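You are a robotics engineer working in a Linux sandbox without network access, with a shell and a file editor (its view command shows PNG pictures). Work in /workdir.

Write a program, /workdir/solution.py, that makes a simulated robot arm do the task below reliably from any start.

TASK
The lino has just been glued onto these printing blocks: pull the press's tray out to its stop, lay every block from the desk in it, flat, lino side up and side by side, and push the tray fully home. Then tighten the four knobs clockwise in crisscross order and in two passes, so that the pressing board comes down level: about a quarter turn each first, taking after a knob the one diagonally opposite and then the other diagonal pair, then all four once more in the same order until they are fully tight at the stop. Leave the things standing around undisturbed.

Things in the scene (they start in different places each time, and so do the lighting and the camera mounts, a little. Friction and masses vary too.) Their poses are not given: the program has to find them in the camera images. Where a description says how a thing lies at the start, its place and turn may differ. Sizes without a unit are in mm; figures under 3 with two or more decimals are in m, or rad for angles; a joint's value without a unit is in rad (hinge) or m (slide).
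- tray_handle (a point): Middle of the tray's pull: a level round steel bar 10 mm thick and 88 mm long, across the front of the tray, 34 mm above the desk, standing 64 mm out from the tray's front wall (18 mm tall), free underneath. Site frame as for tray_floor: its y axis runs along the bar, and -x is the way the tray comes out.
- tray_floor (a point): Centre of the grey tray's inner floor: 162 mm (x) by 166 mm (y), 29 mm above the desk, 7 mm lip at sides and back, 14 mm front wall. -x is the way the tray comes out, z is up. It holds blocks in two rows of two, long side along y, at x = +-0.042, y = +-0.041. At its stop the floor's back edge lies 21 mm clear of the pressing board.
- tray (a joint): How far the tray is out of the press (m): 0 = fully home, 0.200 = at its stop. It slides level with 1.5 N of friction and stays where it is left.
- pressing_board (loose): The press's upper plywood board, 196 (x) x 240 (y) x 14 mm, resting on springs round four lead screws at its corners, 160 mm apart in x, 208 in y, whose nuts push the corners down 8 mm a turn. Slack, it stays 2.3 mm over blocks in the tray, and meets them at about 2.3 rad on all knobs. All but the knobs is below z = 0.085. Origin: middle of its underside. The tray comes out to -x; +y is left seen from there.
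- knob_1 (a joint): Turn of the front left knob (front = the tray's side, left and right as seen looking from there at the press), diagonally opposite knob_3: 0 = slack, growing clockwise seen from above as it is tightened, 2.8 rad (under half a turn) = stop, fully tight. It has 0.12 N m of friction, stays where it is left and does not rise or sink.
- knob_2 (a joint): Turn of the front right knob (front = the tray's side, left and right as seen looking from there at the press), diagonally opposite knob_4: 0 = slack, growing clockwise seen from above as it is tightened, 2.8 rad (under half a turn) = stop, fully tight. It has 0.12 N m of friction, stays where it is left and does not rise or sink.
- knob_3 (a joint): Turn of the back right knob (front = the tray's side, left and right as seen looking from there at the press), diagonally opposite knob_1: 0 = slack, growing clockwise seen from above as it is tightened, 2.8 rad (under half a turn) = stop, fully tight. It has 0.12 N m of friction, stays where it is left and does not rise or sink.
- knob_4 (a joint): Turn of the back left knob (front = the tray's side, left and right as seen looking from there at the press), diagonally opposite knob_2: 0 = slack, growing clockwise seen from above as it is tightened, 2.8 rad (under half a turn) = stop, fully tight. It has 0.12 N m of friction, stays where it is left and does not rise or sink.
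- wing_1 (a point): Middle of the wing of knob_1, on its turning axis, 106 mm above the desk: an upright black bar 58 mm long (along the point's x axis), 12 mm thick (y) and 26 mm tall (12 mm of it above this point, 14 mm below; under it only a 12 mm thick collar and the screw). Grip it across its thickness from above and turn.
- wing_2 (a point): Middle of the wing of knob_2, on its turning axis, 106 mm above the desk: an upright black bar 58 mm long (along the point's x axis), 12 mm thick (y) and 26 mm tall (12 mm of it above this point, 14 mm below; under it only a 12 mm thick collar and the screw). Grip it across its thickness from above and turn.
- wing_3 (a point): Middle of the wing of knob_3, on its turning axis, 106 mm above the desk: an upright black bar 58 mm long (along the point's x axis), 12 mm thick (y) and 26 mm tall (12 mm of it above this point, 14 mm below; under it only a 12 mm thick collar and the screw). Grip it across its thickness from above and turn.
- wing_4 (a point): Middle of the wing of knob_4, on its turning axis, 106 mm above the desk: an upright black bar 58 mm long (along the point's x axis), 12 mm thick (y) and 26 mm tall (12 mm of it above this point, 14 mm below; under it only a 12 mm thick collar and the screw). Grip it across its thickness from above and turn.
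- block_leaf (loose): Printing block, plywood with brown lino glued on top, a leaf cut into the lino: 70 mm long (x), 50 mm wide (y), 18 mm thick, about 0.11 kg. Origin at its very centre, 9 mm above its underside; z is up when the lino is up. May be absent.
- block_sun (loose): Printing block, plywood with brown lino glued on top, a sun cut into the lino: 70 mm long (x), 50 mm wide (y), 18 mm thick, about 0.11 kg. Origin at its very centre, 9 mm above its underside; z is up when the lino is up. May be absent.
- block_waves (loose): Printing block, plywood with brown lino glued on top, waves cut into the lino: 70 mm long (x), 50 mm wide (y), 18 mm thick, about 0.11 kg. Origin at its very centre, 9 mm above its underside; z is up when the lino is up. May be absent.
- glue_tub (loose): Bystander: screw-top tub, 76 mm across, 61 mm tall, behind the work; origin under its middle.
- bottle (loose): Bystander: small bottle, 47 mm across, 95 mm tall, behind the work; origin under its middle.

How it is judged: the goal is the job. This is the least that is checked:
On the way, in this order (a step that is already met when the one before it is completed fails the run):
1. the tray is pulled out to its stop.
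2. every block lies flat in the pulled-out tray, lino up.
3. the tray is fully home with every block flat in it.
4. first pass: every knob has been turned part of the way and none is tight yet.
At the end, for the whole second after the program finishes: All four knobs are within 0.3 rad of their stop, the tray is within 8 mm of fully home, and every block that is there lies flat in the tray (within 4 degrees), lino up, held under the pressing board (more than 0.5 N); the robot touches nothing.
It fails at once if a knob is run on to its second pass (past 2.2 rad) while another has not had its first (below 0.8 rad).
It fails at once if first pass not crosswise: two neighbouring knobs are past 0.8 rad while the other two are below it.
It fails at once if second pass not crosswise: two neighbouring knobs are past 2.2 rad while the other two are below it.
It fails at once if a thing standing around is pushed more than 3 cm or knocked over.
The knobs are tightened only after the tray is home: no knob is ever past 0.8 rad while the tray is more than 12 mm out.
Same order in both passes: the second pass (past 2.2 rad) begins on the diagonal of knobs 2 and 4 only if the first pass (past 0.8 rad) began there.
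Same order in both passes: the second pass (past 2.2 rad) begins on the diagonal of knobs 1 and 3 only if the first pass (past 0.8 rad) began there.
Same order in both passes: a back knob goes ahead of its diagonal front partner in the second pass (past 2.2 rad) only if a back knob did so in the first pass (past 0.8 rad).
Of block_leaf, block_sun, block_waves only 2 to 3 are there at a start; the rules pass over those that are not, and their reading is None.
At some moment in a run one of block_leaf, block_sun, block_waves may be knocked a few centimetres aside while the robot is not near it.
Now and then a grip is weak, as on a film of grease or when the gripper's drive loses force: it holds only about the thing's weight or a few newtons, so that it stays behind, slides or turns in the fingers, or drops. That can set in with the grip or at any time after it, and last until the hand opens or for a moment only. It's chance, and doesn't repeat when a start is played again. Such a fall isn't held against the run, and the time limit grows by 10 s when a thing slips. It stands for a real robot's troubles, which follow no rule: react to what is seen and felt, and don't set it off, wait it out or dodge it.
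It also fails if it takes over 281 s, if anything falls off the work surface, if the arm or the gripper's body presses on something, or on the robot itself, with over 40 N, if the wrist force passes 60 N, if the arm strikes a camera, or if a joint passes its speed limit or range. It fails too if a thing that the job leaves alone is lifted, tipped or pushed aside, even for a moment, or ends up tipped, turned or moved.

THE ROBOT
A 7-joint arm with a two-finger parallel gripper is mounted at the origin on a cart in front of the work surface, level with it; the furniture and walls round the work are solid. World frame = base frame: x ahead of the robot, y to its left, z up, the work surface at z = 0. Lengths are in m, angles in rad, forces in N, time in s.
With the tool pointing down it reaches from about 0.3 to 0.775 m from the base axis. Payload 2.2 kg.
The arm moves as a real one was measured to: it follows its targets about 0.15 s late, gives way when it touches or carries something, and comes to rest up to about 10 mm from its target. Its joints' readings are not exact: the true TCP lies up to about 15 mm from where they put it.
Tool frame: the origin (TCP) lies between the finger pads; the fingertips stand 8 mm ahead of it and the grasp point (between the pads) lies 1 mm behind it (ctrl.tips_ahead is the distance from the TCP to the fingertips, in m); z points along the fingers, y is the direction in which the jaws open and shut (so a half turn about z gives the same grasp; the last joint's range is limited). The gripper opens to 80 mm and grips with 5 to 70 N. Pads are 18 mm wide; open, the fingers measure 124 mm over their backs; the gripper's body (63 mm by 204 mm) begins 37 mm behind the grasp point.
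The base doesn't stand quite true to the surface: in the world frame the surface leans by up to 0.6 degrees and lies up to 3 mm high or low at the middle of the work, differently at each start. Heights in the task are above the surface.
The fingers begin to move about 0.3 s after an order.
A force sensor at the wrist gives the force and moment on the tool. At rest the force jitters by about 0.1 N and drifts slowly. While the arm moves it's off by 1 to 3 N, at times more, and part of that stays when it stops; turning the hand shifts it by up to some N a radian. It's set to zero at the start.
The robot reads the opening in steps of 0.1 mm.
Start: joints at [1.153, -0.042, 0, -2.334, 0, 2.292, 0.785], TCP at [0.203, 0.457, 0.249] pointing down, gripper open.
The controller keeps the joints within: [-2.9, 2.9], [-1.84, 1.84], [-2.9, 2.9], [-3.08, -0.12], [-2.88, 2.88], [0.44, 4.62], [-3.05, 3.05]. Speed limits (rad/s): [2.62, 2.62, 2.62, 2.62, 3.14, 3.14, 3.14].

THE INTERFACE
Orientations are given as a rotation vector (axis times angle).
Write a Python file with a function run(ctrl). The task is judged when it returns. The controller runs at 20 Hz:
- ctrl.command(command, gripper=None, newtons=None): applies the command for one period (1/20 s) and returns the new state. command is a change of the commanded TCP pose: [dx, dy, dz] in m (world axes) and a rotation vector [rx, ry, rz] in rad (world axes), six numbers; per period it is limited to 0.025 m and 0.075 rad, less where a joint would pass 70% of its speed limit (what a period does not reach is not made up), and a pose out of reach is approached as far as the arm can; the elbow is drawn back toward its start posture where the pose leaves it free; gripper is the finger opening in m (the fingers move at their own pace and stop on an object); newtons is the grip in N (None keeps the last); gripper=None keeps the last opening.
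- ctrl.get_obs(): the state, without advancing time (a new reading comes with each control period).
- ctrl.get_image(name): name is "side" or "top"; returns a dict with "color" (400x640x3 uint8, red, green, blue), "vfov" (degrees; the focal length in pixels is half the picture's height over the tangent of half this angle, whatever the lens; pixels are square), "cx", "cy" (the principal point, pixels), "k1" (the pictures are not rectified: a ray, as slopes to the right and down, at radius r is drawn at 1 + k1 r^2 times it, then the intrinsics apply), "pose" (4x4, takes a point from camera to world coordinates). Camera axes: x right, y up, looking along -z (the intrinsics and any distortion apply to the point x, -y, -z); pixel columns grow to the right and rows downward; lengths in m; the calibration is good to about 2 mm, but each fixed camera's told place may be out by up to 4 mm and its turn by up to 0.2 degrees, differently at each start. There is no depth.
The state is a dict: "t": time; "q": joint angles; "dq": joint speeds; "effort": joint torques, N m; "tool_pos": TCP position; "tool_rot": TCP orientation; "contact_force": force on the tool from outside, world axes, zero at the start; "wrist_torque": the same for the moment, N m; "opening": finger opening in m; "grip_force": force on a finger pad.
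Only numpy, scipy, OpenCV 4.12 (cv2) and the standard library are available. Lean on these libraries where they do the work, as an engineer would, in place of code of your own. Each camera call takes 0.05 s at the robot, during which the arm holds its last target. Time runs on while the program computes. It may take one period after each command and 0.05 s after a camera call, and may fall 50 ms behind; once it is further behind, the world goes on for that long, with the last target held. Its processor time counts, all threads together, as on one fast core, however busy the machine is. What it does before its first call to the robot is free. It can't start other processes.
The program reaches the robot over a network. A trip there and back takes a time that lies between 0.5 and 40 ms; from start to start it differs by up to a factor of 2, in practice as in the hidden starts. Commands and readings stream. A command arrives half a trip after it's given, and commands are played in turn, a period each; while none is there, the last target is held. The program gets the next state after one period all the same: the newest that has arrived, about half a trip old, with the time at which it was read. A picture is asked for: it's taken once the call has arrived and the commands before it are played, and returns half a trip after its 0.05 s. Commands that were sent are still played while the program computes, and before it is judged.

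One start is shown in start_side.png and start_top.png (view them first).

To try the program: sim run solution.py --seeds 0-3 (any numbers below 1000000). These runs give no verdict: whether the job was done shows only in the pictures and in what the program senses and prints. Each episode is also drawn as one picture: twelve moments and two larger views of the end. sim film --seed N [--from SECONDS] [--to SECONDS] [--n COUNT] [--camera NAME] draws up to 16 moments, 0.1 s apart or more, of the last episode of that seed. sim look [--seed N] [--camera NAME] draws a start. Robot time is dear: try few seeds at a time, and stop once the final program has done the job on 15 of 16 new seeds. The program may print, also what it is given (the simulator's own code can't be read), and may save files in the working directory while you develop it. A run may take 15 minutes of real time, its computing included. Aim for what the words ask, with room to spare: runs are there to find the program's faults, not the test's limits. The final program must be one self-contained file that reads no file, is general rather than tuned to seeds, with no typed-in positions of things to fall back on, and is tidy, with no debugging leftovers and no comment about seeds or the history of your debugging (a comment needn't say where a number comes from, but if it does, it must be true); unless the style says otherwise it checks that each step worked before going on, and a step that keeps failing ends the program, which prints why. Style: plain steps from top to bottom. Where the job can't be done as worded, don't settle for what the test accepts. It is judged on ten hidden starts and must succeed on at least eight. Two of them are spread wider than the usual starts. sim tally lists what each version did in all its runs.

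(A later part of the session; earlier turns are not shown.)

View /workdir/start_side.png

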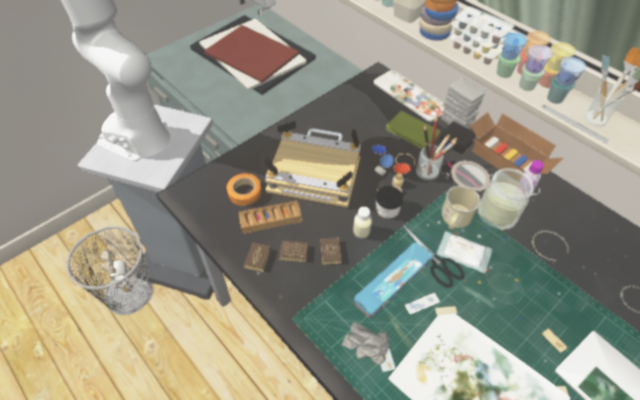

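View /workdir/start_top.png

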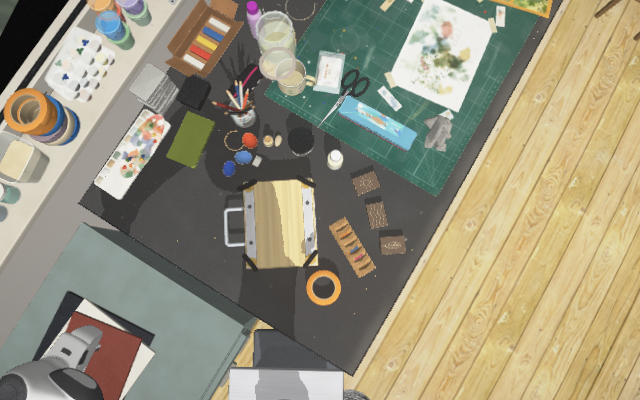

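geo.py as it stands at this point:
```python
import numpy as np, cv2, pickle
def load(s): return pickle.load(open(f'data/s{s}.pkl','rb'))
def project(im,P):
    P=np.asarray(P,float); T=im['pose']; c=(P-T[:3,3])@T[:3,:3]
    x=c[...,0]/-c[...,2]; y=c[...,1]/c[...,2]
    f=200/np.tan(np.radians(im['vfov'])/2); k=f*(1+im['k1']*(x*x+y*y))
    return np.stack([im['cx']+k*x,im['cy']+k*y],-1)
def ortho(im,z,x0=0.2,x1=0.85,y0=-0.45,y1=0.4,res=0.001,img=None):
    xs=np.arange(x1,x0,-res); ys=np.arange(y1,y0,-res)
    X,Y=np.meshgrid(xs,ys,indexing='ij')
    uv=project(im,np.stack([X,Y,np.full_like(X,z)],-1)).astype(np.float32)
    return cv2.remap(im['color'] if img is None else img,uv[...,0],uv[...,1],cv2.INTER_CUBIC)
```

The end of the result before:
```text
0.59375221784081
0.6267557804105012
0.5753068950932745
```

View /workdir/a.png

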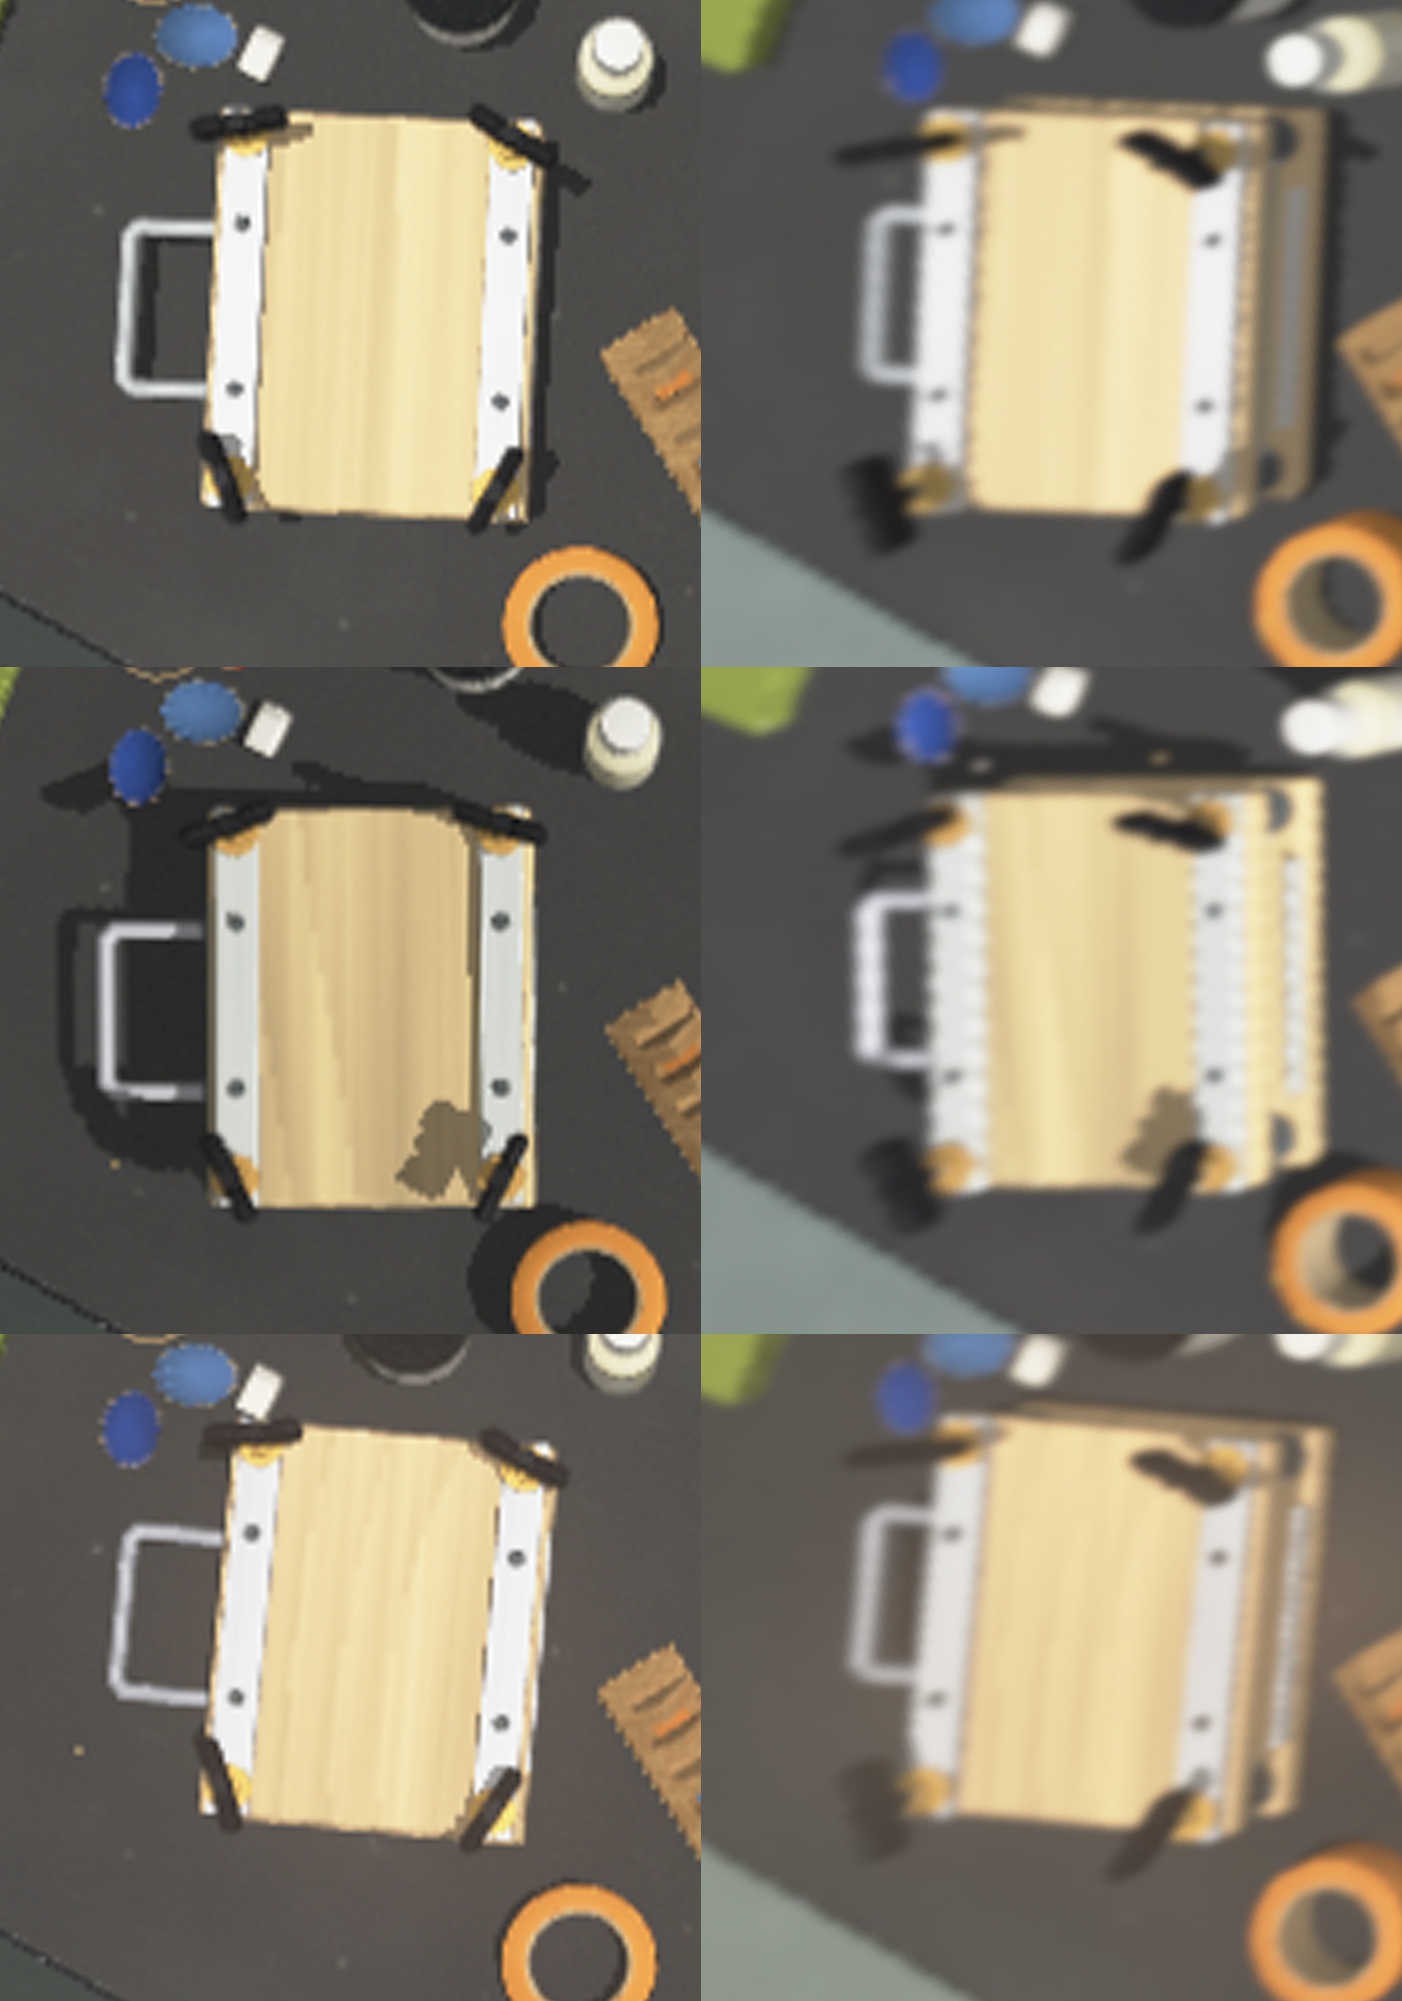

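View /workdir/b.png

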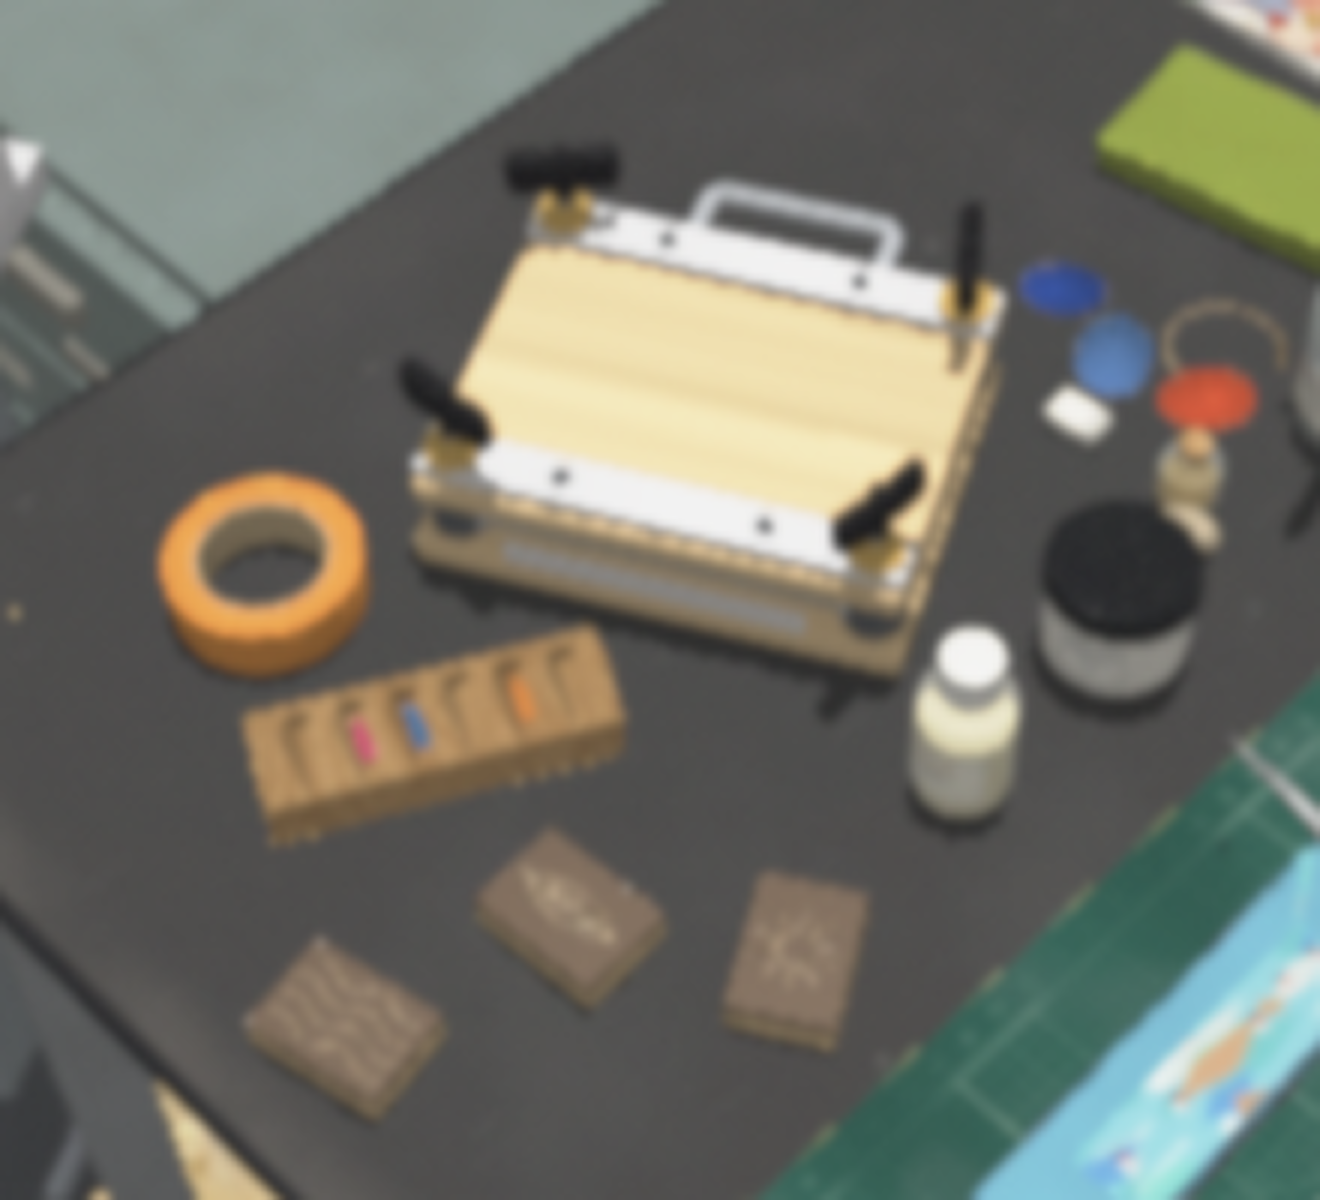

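```bash
cd /workdir; cat > ex1.py <<'E'
import pickle, numpy as np
from scipy.spatial.transform import Rotation as R
def down(y): return R.from_euler('z',y)*R.from_euler('x',np.pi)
def run(ctrl):
    log=[];pics=[]
    o=ctrl.get_obs(); S=dict(p=o['tool_pos'].copy(),r=R.from_rotvec(o['tool_rot']))
    def step(p,r,g=None):
        o=ctrl.command(np.r_[p-S['p'],(r*S['r'].inv()).as_rotvec()],g); S['p']=p;S['r']=r
        log.append(dict(o,cp=p,cr=r.as_rotvec())); return o
    def move(p,yaw,v=0.25,g=None):
        p=np.array(p,float);p0=S['p'];r0=S['r'];w=(down(yaw)*r0.inv()).as_rotvec()
        n=int(max(np.linalg.norm(p-p0)/v,np.linalg.norm(w)/0.8,0.3)*1.5*20)
        for i in range(1,n+1):
            s=i/n;s=s*s*(3-2*s); step(p0+s*(p-p0),R.from_rotvec(w*s)*r0,g)
    def wait(n,g=None):
        for i in range(n): o=step(S['p'],S['r'],g)
        return o
    def snap(): pics.append(dict(obs=ctrl.get_obs(),top=ctrl.get_image('top'),side=ctrl.get_image('side')))
    snap()
    for p,y in (([0.52,0.28,0.16],0.4),([0.52,0.28,0.05],0.4),([0.52,0.28,0.05],1.7),([0.52,0.28,0.18],1.7),([0.56,0.03,0.18],1.7),([0.56,0.03,0.18],0.0),([0.58,-0.28,0.16],-0.4),([0.58,-0.28,0.16],1.17)):
        move(p,y); o=wait(20,0.08); snap(); print(p,(o['tool_pos']-p).round(4),(R.from_rotvec(o['tool_rot'])*down(y).inv()).as_rotvec().round(4),o['contact_force'].round(2),o['wrist_torque'].round(2))
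        wait(25,0.0); snap()
    pickle.dump((log,pics),open('data/ex1.pkl','wb'))
E
sim run ex1.py --seeds 0; python3 -c "
from geo import *
log,pics=pickle.load(open('data/ex1.pkl','rb'))
for c in ('top','side'):
  t=[]
  for p in pics[1:]:
    u,v=project(p[c],p['obs']['tool_pos']+[0,0,0.03]).astype(int)
    im=cv2.resize(cv2.getRectSubPix(p[c]['color'],(110,110),(float(u),float(v))),None,fx=4,fy=4,interpolation=cv2.INTER_CUBIC)
    a=(project(p[c],p['obs']['tool_pos'])-[u,v]+55)*4
    cv2.circle(im,tuple(a.astype(int)),3,(255,0,0),-1); t.append(im)
  cv2.imwrite(c+'.png',np.vstack([np.hstack(t[i:i+4]) for i in (0,4,8,12)])[...,::-1])
"
```

View /workdir/top.png

View /workdir/side.png

```text
seed 0: ran (36.77 s)
  peaks (forces smoothed over 0.04 s; joint_speed as a share of its limit): {'wrist_N': 1.91, 'joint_speed': 0.25}
  printed:
    [0.52, 0.28, 0.16] [-0.0035 -0.0011  0.    ] [0.0014 0.0029 0.0098] [ 0.73 -0.67 -0.17] [-0.02 -0.04 -0.  ]
    [0.52, 0.28, 0.05] [-0.0021 -0.0004 -0.0015] [-0.002   0.0092  0.0059] [ 0.4  -0.19 -0.07] [-0.   -0.04 -0.01]
    [0.52, 0.28, 0.05] [-0.0005 -0.0006  0.0009] [-0.0024  0.0012 -0.0089] [-0.79 -0.03 -0.05] [-0.03  0.01  0.01]
    [0.52, 0.28, 0.18] [ 0.0022  0.0001 -0.0012] [-0.0033 -0.0131 -0.0093] [-0.5   0.08  0.22] [-0.03  0.02  0.01]
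    [0.56, 0.03, 0.18] [ 0.0001  0.0002 -0.0032] [-0.0135  0.019  -0.0084] [-0.53  0.11  0.27] [-0.04 -0.01  0.  ]
    [0.56, 0.03, 0.18] [ 0.0004  0.0002 -0.0029] [-0.0094  0.0176  0.0149] [ 0.8  -0.45  0.13] [-0.01 -0.07 -0.01]
    [0.58, -0.28, 0.16] [-0.0011  0.0025 -0.0002] [-0.0117 -0.0151 -0.0023] [ 0.89 -0.85 -0.17] [-0.03 -0.02 -0.  ]
    [0.58, -0.28, 0.16] [-0.0008  0.0019  0.0005] [-0.0052 -0.0174 -0.013 ] [0.08 0.16 0.36] [-0.03  0.03 -0.02]
seed 0 drawn, picture: /workdir/pics/film_27_0.png
1 run
```

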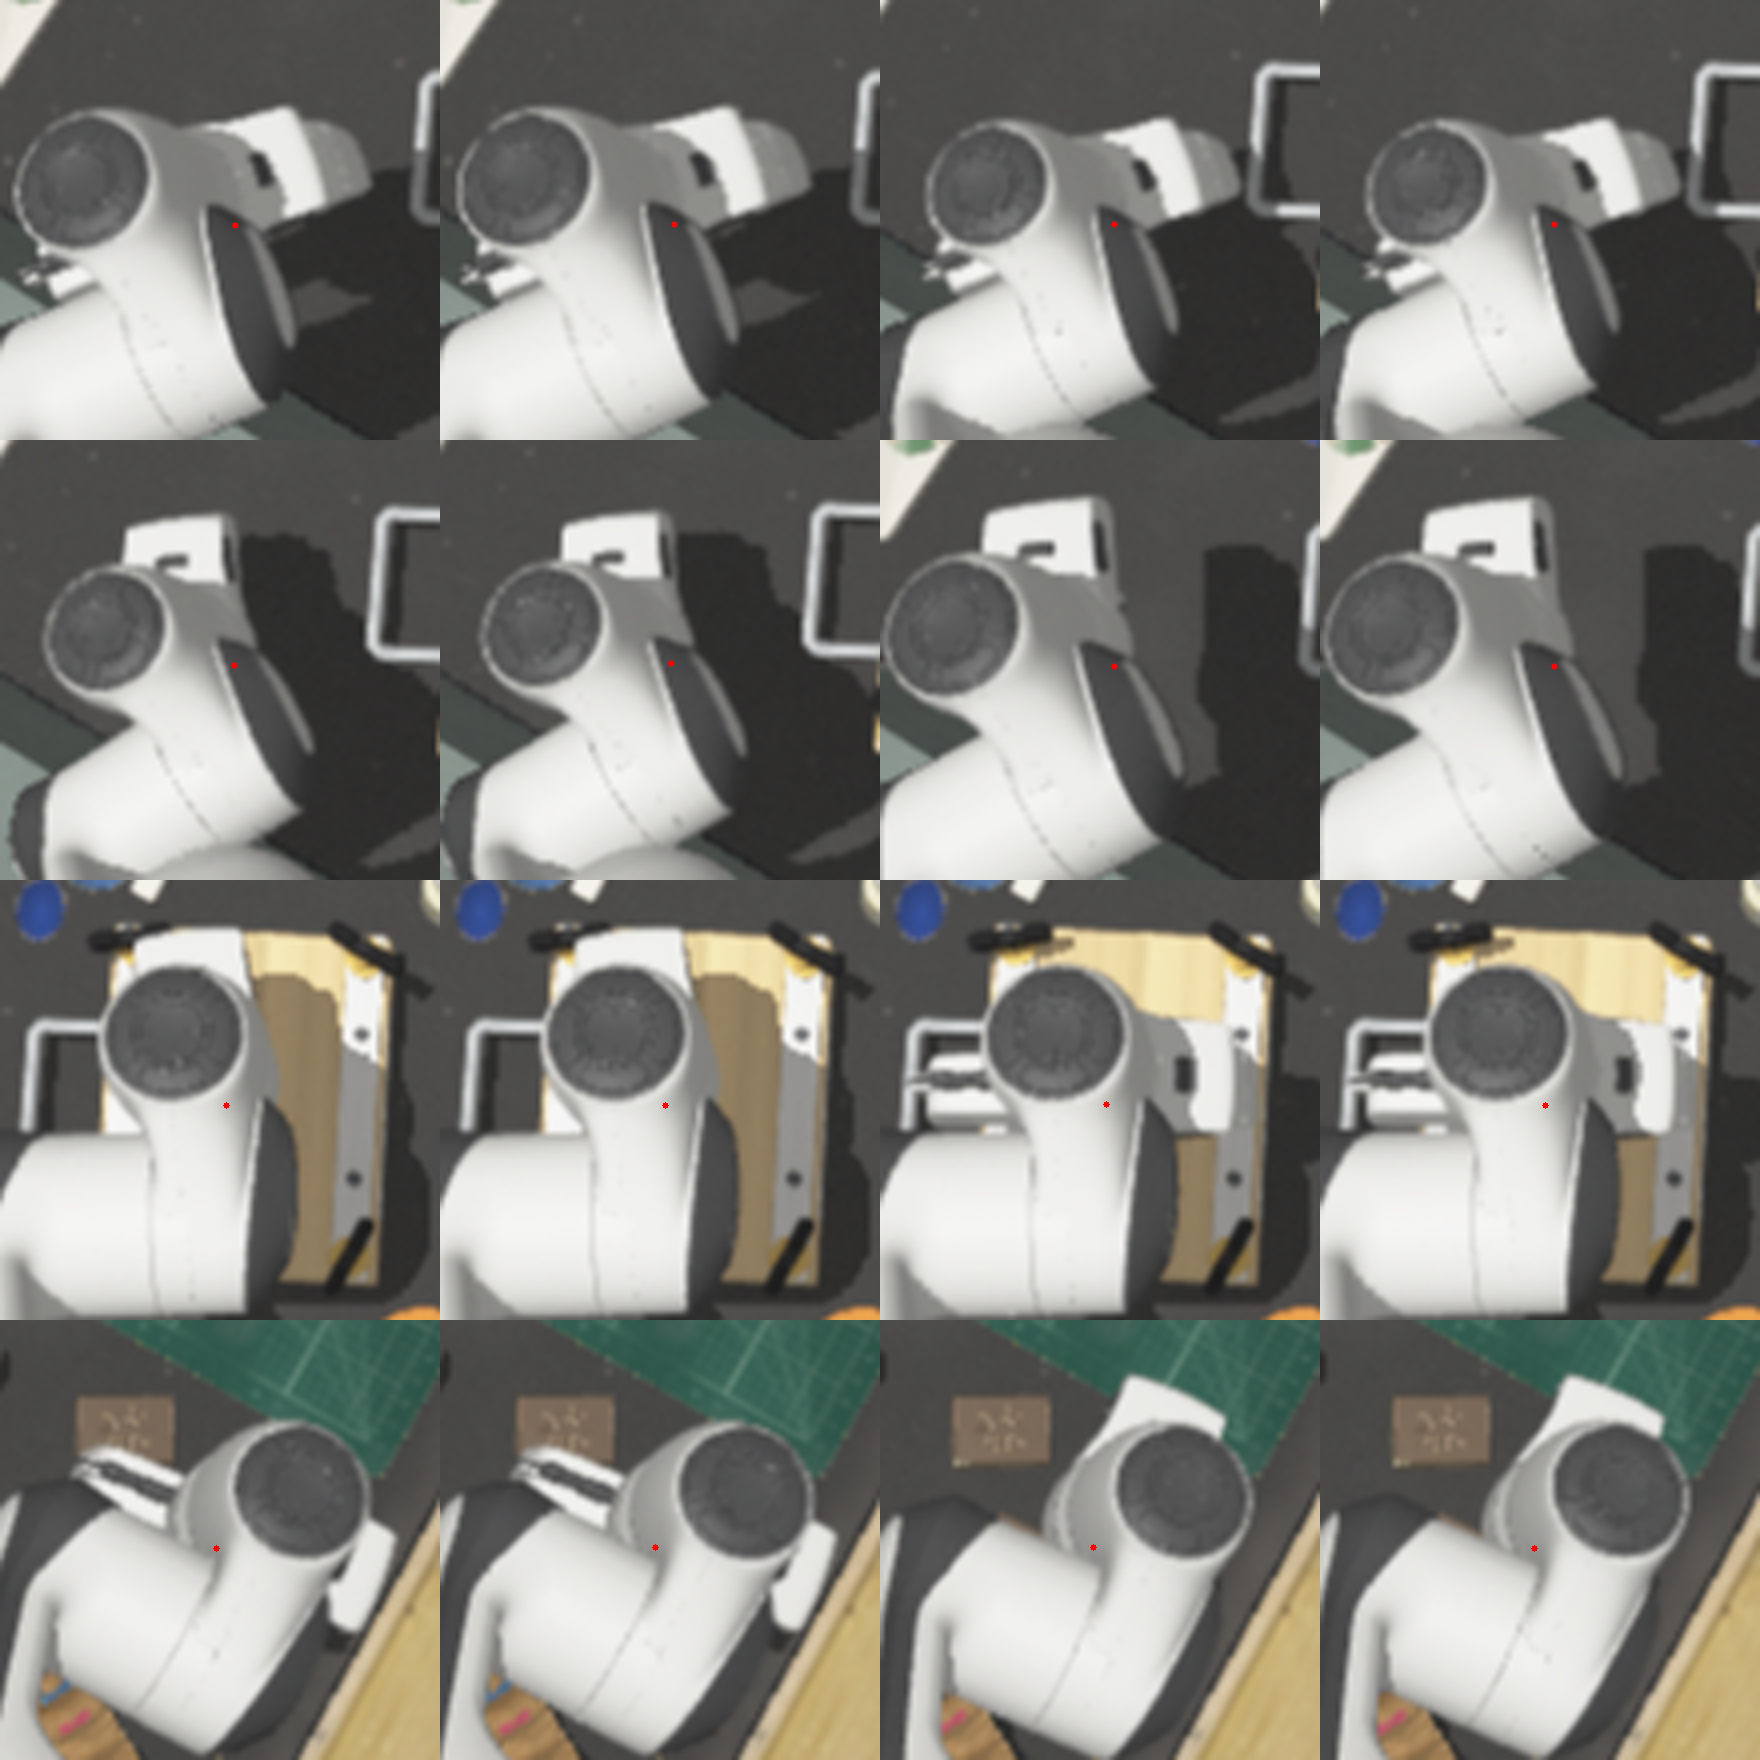

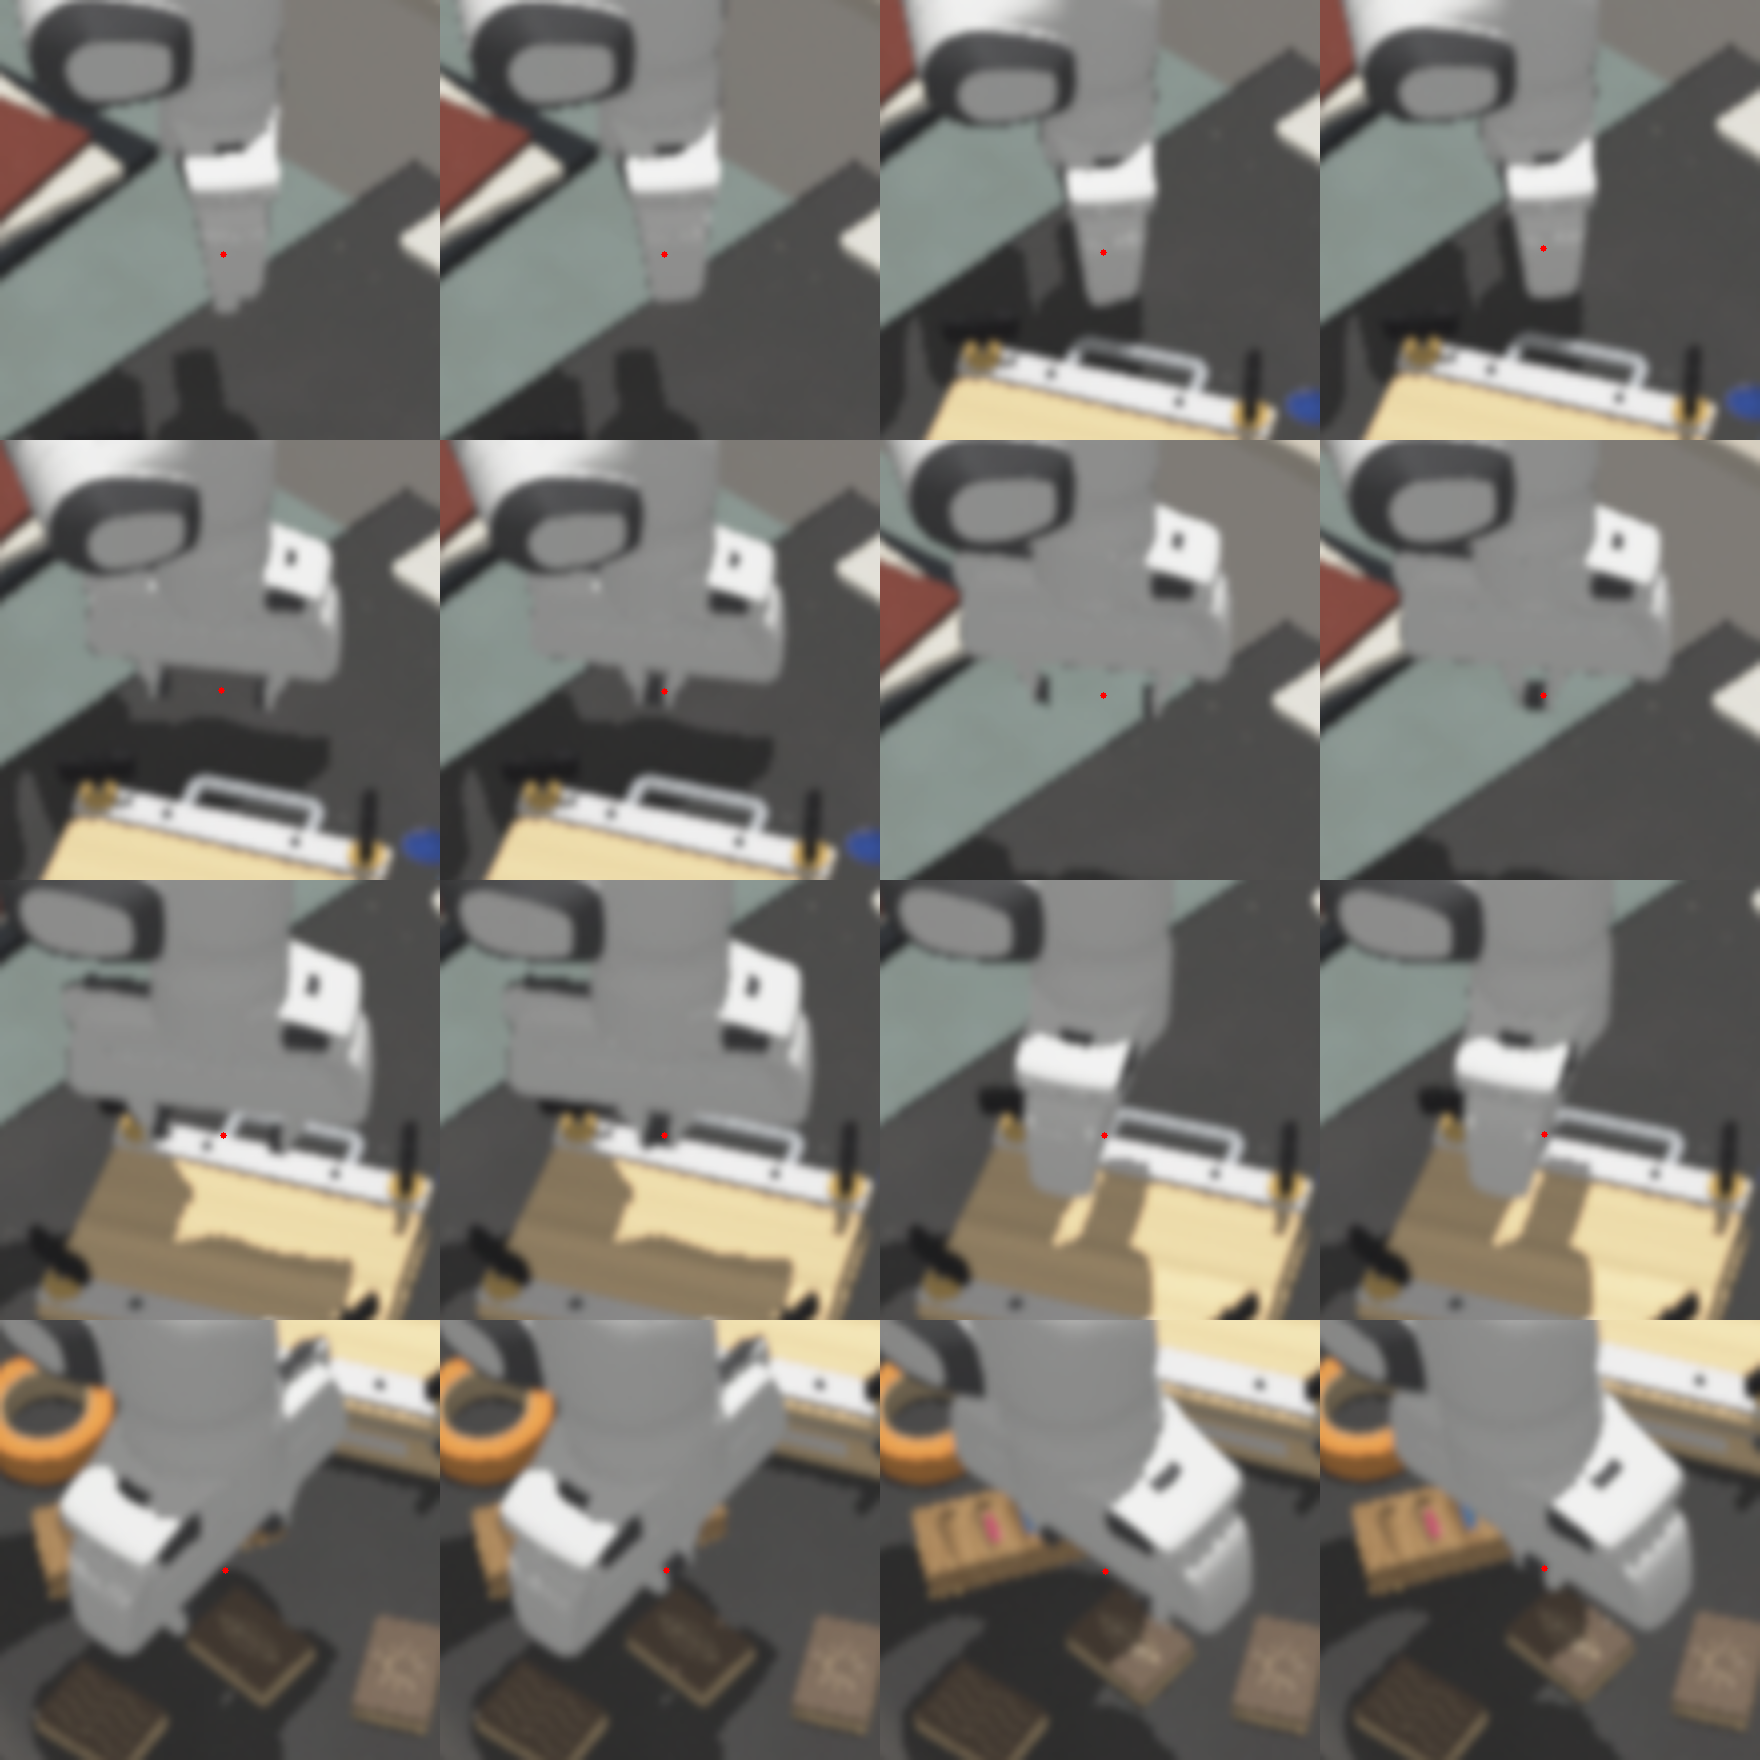

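```bash
cd /workdir; cat > t1.py <<'E'
from geo import *
from scipy import ndimage as ndi, optimize
def rot(a): return np.array([[np.cos(a),-np.sin(a)],[np.sin(a),np.cos(a)]])
def sample(im,img,xy,z):
    uv=project(im,np.concatenate([xy,np.broadcast_to(z,xy.shape[:-1])[...,None]],-1))
    return ndi.map_coordinates(img,[uv[...,1],uv[...,0]],order=1,mode='nearest')
def grid(a,b,st): return np.stack(np.meshgrid(np.arange(-a,a+1e-9,st),np.arange(-b,b+1e-9,st),indexing='ij'),-1)
out=[]
for s in range(24):
    d=load(s); im=d['top'][0]; g=im['color'].astype(np.float32).mean(-1)
    G=grid(.25,.3,.002)+[.55,0]; v=sample(im,g,G,.066)
    m=ndi.binary_opening(ndi.binary_fill_holes(v>1.5*np.median(v)),np.ones((15,15)))
    l,n=ndi.label(m); k=np.argmax(np.bincount(l.ravel())[1:])+1
    (c),(w,h),a=cv2.minAreaRect(G[l==k].astype(np.float32)); a=np.radians(a)+(np.pi/2 if w>h else 0)
    if np.sin(a)>0: a-=np.pi
    c=np.array(c); bh=cv2.morphologyEx(g,cv2.MORPH_BLACKHAT,np.ones((7,7)))
    S=np.array([[-.08,.05],[-.08,-.05],[.08,-.05],[.08,.05]]); P=c+S@rot(a).T
    for it in range(4):
        for i in range(4):
            W=P[i]+grid(.007,.007,.001).reshape(-1,2); w_=sample(im,bh,W,.068); w_=np.maximum(w_-.3*w_.max(),0); P[i]=w_@W/w_.sum()
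    c2=P.mean(0); z=((P-c2)@[1,1j])@np.conj(S@[1,1j]); a2=np.angle(z); L=(P-c2)@rot(a2)
    ang=[];offs=[]
    for K in np.array([[-.08,.104],[-.08,-.104],[.08,-.104],[.08,.104]]):
        A=np.radians(np.arange(0,180,2)); B=grid(.027,.004,.002).reshape(-1,2)
        sc=[np.log(sample(im,g,c2+K@rot(a2).T+B@rot(a2+t).T,.112)+5).mean() for t in A]
        ang.append(np.degrees(A[np.argmin(sc)]).round())
    print(s,c2.round(3),np.degrees(a2).round(1),((c2-c)*1e3).round(1),np.degrees(a2-a).round(1),(abs(L).mean(0)*1e3).round(1),(abs(L-S).max()*1e3).round(1),np.array(ang))
    for z in (0.034,):
        out.append(sample(im,g,c2+(grid(.05,.07,.0005)+[-.13,0])@rot(a2).T,z))
M=np.mean(out,0); cv2.imwrite('a.png',cv2.resize(M,None,fx=3,fy=3))
p=M[:,120:160].mean(1); w=np.maximum(p[:110]-110,0); print('bar',-.18+.0005*(w@np.arange(110))/w.sum())
p=M[90:120].mean(0); w=np.maximum(p-110,0); print('arms',[-.07+.0005*(w[a:b]@np.arange(a,b))/w[a:b].sum() for a,b in ((0,140),(140,281))])
log,pics=pickle.load(open('data/ex1.pkl','rb'))
for o in log[80:150:2]: print(round(o['t'],2),o['cp'].round(4),((o['tool_pos']-o['cp'])*1e3).round(1),o['contact_force'].round(2),round(o['opening'],4))
E
python3 t1.py
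```

View /workdir/a.png

```text
0 [0.568 0.055] -4.2 [-5.6 -0.7] -1.9 [82.7 50.6] 10.1 [ 30.  94.  92. 130.]
1 [0.555 0.066] -176.8 [-7.2 -5.1] 0.3 [79.7 53.8] 14.4 [174.  74.   4. 168.]
2 [0.561 0.054] -7.7 [-3.8 -3.2] -1.6 [82.  51.6] 10.7 [ 88.  96.  90. 126.]
3 [0.552 0.021] -89.0 [1.5 0.4] -0.2 [80.  50.1] 0.2 [ 24. 124.  58. 154.]
4 [0.579 0.076] -4.1 [-3.3  5.8] 2.0 [80.7 52.8] 4.2 [ 96.  54. 150.  82.]
5 [0.583 0.066] -4.4 [ 5.4 -5.1] -1.0 [83.2 47.5] 7.8 [ 74.   6. 134. 114.]
6 [0.567 0.058] -1.3 [-2.7 -1.4] -1.3 [82.3 52.9] 12.8 [152.  32. 154. 150.]
7 [0.569 0.087] -5.3 [-5.3  3.4] -1.4 [83.9 46.2] 11.3 [ 62.  82. 168.  32.]
8 [0.552 0.083] -175.8 [-5.3  1.5] 0.6 [83.5 53.3] 8.8 [162. 132. 140.  84.]
9 [0.578 0.054] -179.1 [-6.1 -0.1] -2.6 [83.9 55. ] 10.9 [  0. 126. 130.  14.]
10 [0.587 0.057] -6.8 [0.8 2.7] -1.5 [87.8 51.3] 16.0 [ 40.  84. 152. 154.]
11 [0.551 0.067] -5.8 [-1.3 -2.1] 0.9 [85.2 54. ] 12.2 [116.  40. 142. 156.]
12 [0.559 0.056] -95.0 [1.1 0.3] -0.3 [80.1 50. ] 0.3 [  8. 130.  58. 164.]
13 [0.582 0.078] -2.3 [-1.9 -4.7] 1.6 [87.8 52.9] 15.1 [144.  64. 150.  24.]
14 [0.573 0.062] -174.8 [ 1.7 -2. ] 0.5 [87.1 54.8] 14.8 [150.  92.  48.  22.]
15 [0.571 0.08 ] -3.5 [-3.9  2.2] 3.3 [84.6 51.6] 9.7 [ 72.  30. 168.  42.]
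16 [0.567 0.048] -0.6 [-1.2 -7.3] -0.6 [76.6 49.5] 6.8 [ 90. 168. 144.  68.]
17 [0.563 0.07 ] -173.5 [-2.7  0.2] 0.9 [83.6 50.9] 9.7 [144.  74. 150.  50.]
18 [0.563 0.08 ] -4.7 [-3.4  2.3] 1.8 [82.1 59.8] 11.9 [ 62.  72. 146.  26.]
19 [0.563 0.081] -5.4 [-4.3 -2.8] 0.7 [82.9 44.1] 10.3 [ 48. 176. 150.  30.]
20 [0.559 0.03 ] -89.8 [2.5 3.2] 0.2 [80.1 50.2] 0.3 [ 24. 118.  62. 162.]
21 [0.582 0.079] -5.3 [-2.3  1.4] 0.4 [85.6 52.4] 14.2 [ 26.  54. 142.  78.]
22 [0.561 0.051] 179.1 [-0.1  2.2] 357.9 [84.3 50. ] 10.3 [156. 116.  88.  88.]
23 [0.57  0.047] 2.2 [-3.9  1. ] 2.2 [81.7 55.9] 13.7 [144.  66. 142.  34.]
bar nan
arms [np.float64(nan), np.float64(0.05012001390656616)]
4.29 [0.52 0.28 0.16] [-3.5 -0.3 -0.4] [ 0.37 -0.19 -0.16] 0.0302
4.39 [0.52 0.28 0.16] [-3.5 -0.3 -0.5] [ 0.49 -0.28 -0.12] 0.0202
4.49 [0.52 0.28 0.16] [-3.5 -0.3 -0.5] [ 0.41 -0.15 -0.28] 0.0102
4.59 [0.52 0.28 0.16] [-3.5 -0.2 -0.5] [ 0.61 -0.2  -0.2 ] 0.0019
4.69 [0.52 0.28 0.16] [-3.4 -0.2 -0.6] [ 0.38 -0.34 -0.08] 0.0004
4.92 [0.52  0.28  0.153] [-3.4 -0.3  6.4] [ 0.61 -0.15  0.03] 0.0004
5.02 [0.52   0.28   0.1352] [-3.6 -0.3 23.5] [ 0.94 -0.52  0.99] 0.0004
5.12 [0.52   0.28   0.1113] [-5.1 -1.1 39.8] [-0.5  -0.11  1.32] 0.0004
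5.22 [0.52   0.28   0.0863] [-6.5 -2.5 45.8] [ 1.91 -1.76  1.41] 0.0004
5.32 [0.52   0.28   0.0649] [-7.7 -3.6 40. ] [ 1.51 -0.47 -1.51] 0.0004
5.42 [0.52   0.28   0.0519] [-9.1 -4.7 24.8] [-0.26  0.63 -2.79] 0.0004
5.52 [0.52 0.28 0.05] [-9.3 -5.   5.4] [-0.9  -1.46 -0.39] 0.0004
5.62 [0.52 0.28 0.05] [-7.3 -3.9 -4.1] [ 0.04  0.14 -1.44] 0.0004
5.72 [0.52 0.28 0.05] [-4.5 -2.3 -3.4] [ 0.78 -1.12  0.58] 0.0004
5.82 [0.52 0.28 0.05] [-2.  -1.  -1.5] [ 0.91 -0.24  0.46] 0.0021
5.92 [0.52 0.28 0.05] [-1.8 -0.8 -1.3] [ 0.66 -0.22 -0.13] 0.0105
6.02 [0.52 0.28 0.05] [-1.8 -0.7 -1.3] [ 0.46 -0.03  0.  ] 0.0203
6.12 [0.52 0.28 0.05] [-1.9 -0.6 -1.4] [ 0.5  -0.07 -0.15] 0.0303
6.22 [0.52 0.28 0.05] [-2.  -0.5 -1.4] [ 0.4  -0.42 -0.05] 0.0403
6.32 [0.52 0.28 0.05] [-2.  -0.4 -1.4] [ 0.46 -0.32 -0.17] 0.0503
6.42 [0.52 0.28 0.05] [-2.  -0.4 -1.5] [ 0.53 -0.07 -0.22] 0.0603
6.64 [0.52 0.28 0.05] [-2.1 -0.4 -1.5] [ 0.64 -0.25 -0.04] 0.079
6.74 [0.52 0.28 0.05] [-2.1 -0.4 -1.5] [ 0.54 -0.08 -0.07] 0.0799
6.84 [0.52 0.28 0.05] [-2.1 -0.4 -1.5] [ 0.52 -0.11 -0.11] 0.08
6.94 [0.52 0.28 0.05] [-2.1 -0.4 -1.5] [ 0.52 -0.07 -0.17] 0.0784
7.04 [0.52 0.28 0.05] [-2.1 -0.4 -1.6] [ 0.54 -0.02 -0.02] 0.0699
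7.14 [0.52 0.28 0.05] [-2.1 -0.4 -1.6] [ 0.6  -0.15  0.03] 0.0602
7.24 [0.52 0.28 0.05] [-2.1 -0.4 -1.6] [ 0.65 -0.05 -0.16] 0.0502
7.34 [0.52 0.28 0.05] [-2.1 -0.4 -1.6] [ 0.58 -0.24 -0.12] 0.0402
7.44 [0.52 0.28 0.05] [-2.1 -0.4 -1.6] [ 0.43 -0.11 -0.14] 0.0302
7.54 [0.52 0.28 0.05] [-2.1 -0.4 -1.6] [ 0.63  0.16 -0.01] 0.0202
7.64 [0.52 0.28 0.05] [-2.2 -0.5 -1.7] [ 0.64 -0.08 -0.09] 0.0102
7.74 [0.52 0.28 0.05] [-2.2 -0.4 -1.7] [ 0.55 -0.12 -0.04] 0.0019
7.84 [0.52 0.28 0.05] [-2.2 -0.4 -1.7] [ 0.64 -0.15 -0.06] 0.0004
8.07 [0.52 0.28 0.05] [-2.2 -0.5 -1.7] [ 0.54 -0.1  -0.06] 0.0004
[ WARN:0@1.493] global loadsave.cpp:1063 imwrite_ Unsupported depth image for selected encoder is fallbacked to CV_8U.
/workdir/t1.py:31: RuntimeWarning: invalid value encountered in scalar divide
  p=M[:,120:160].mean(1); w=np.maximum(p[:110]-110,0); print('bar',-.18+.0005*(w@np.arange(110))/w.sum())
/workdir/t1.py:32: RuntimeWarning: invalid value encountered in scalar divide
  p=M[90:120].mean(0); w=np.maximum(p-110,0); print('arms',[-.07+.0005*(w[a:b]@np.arange(a,b))/w[a:b].sum() for a,b in ((0,140),(140,281))])
```

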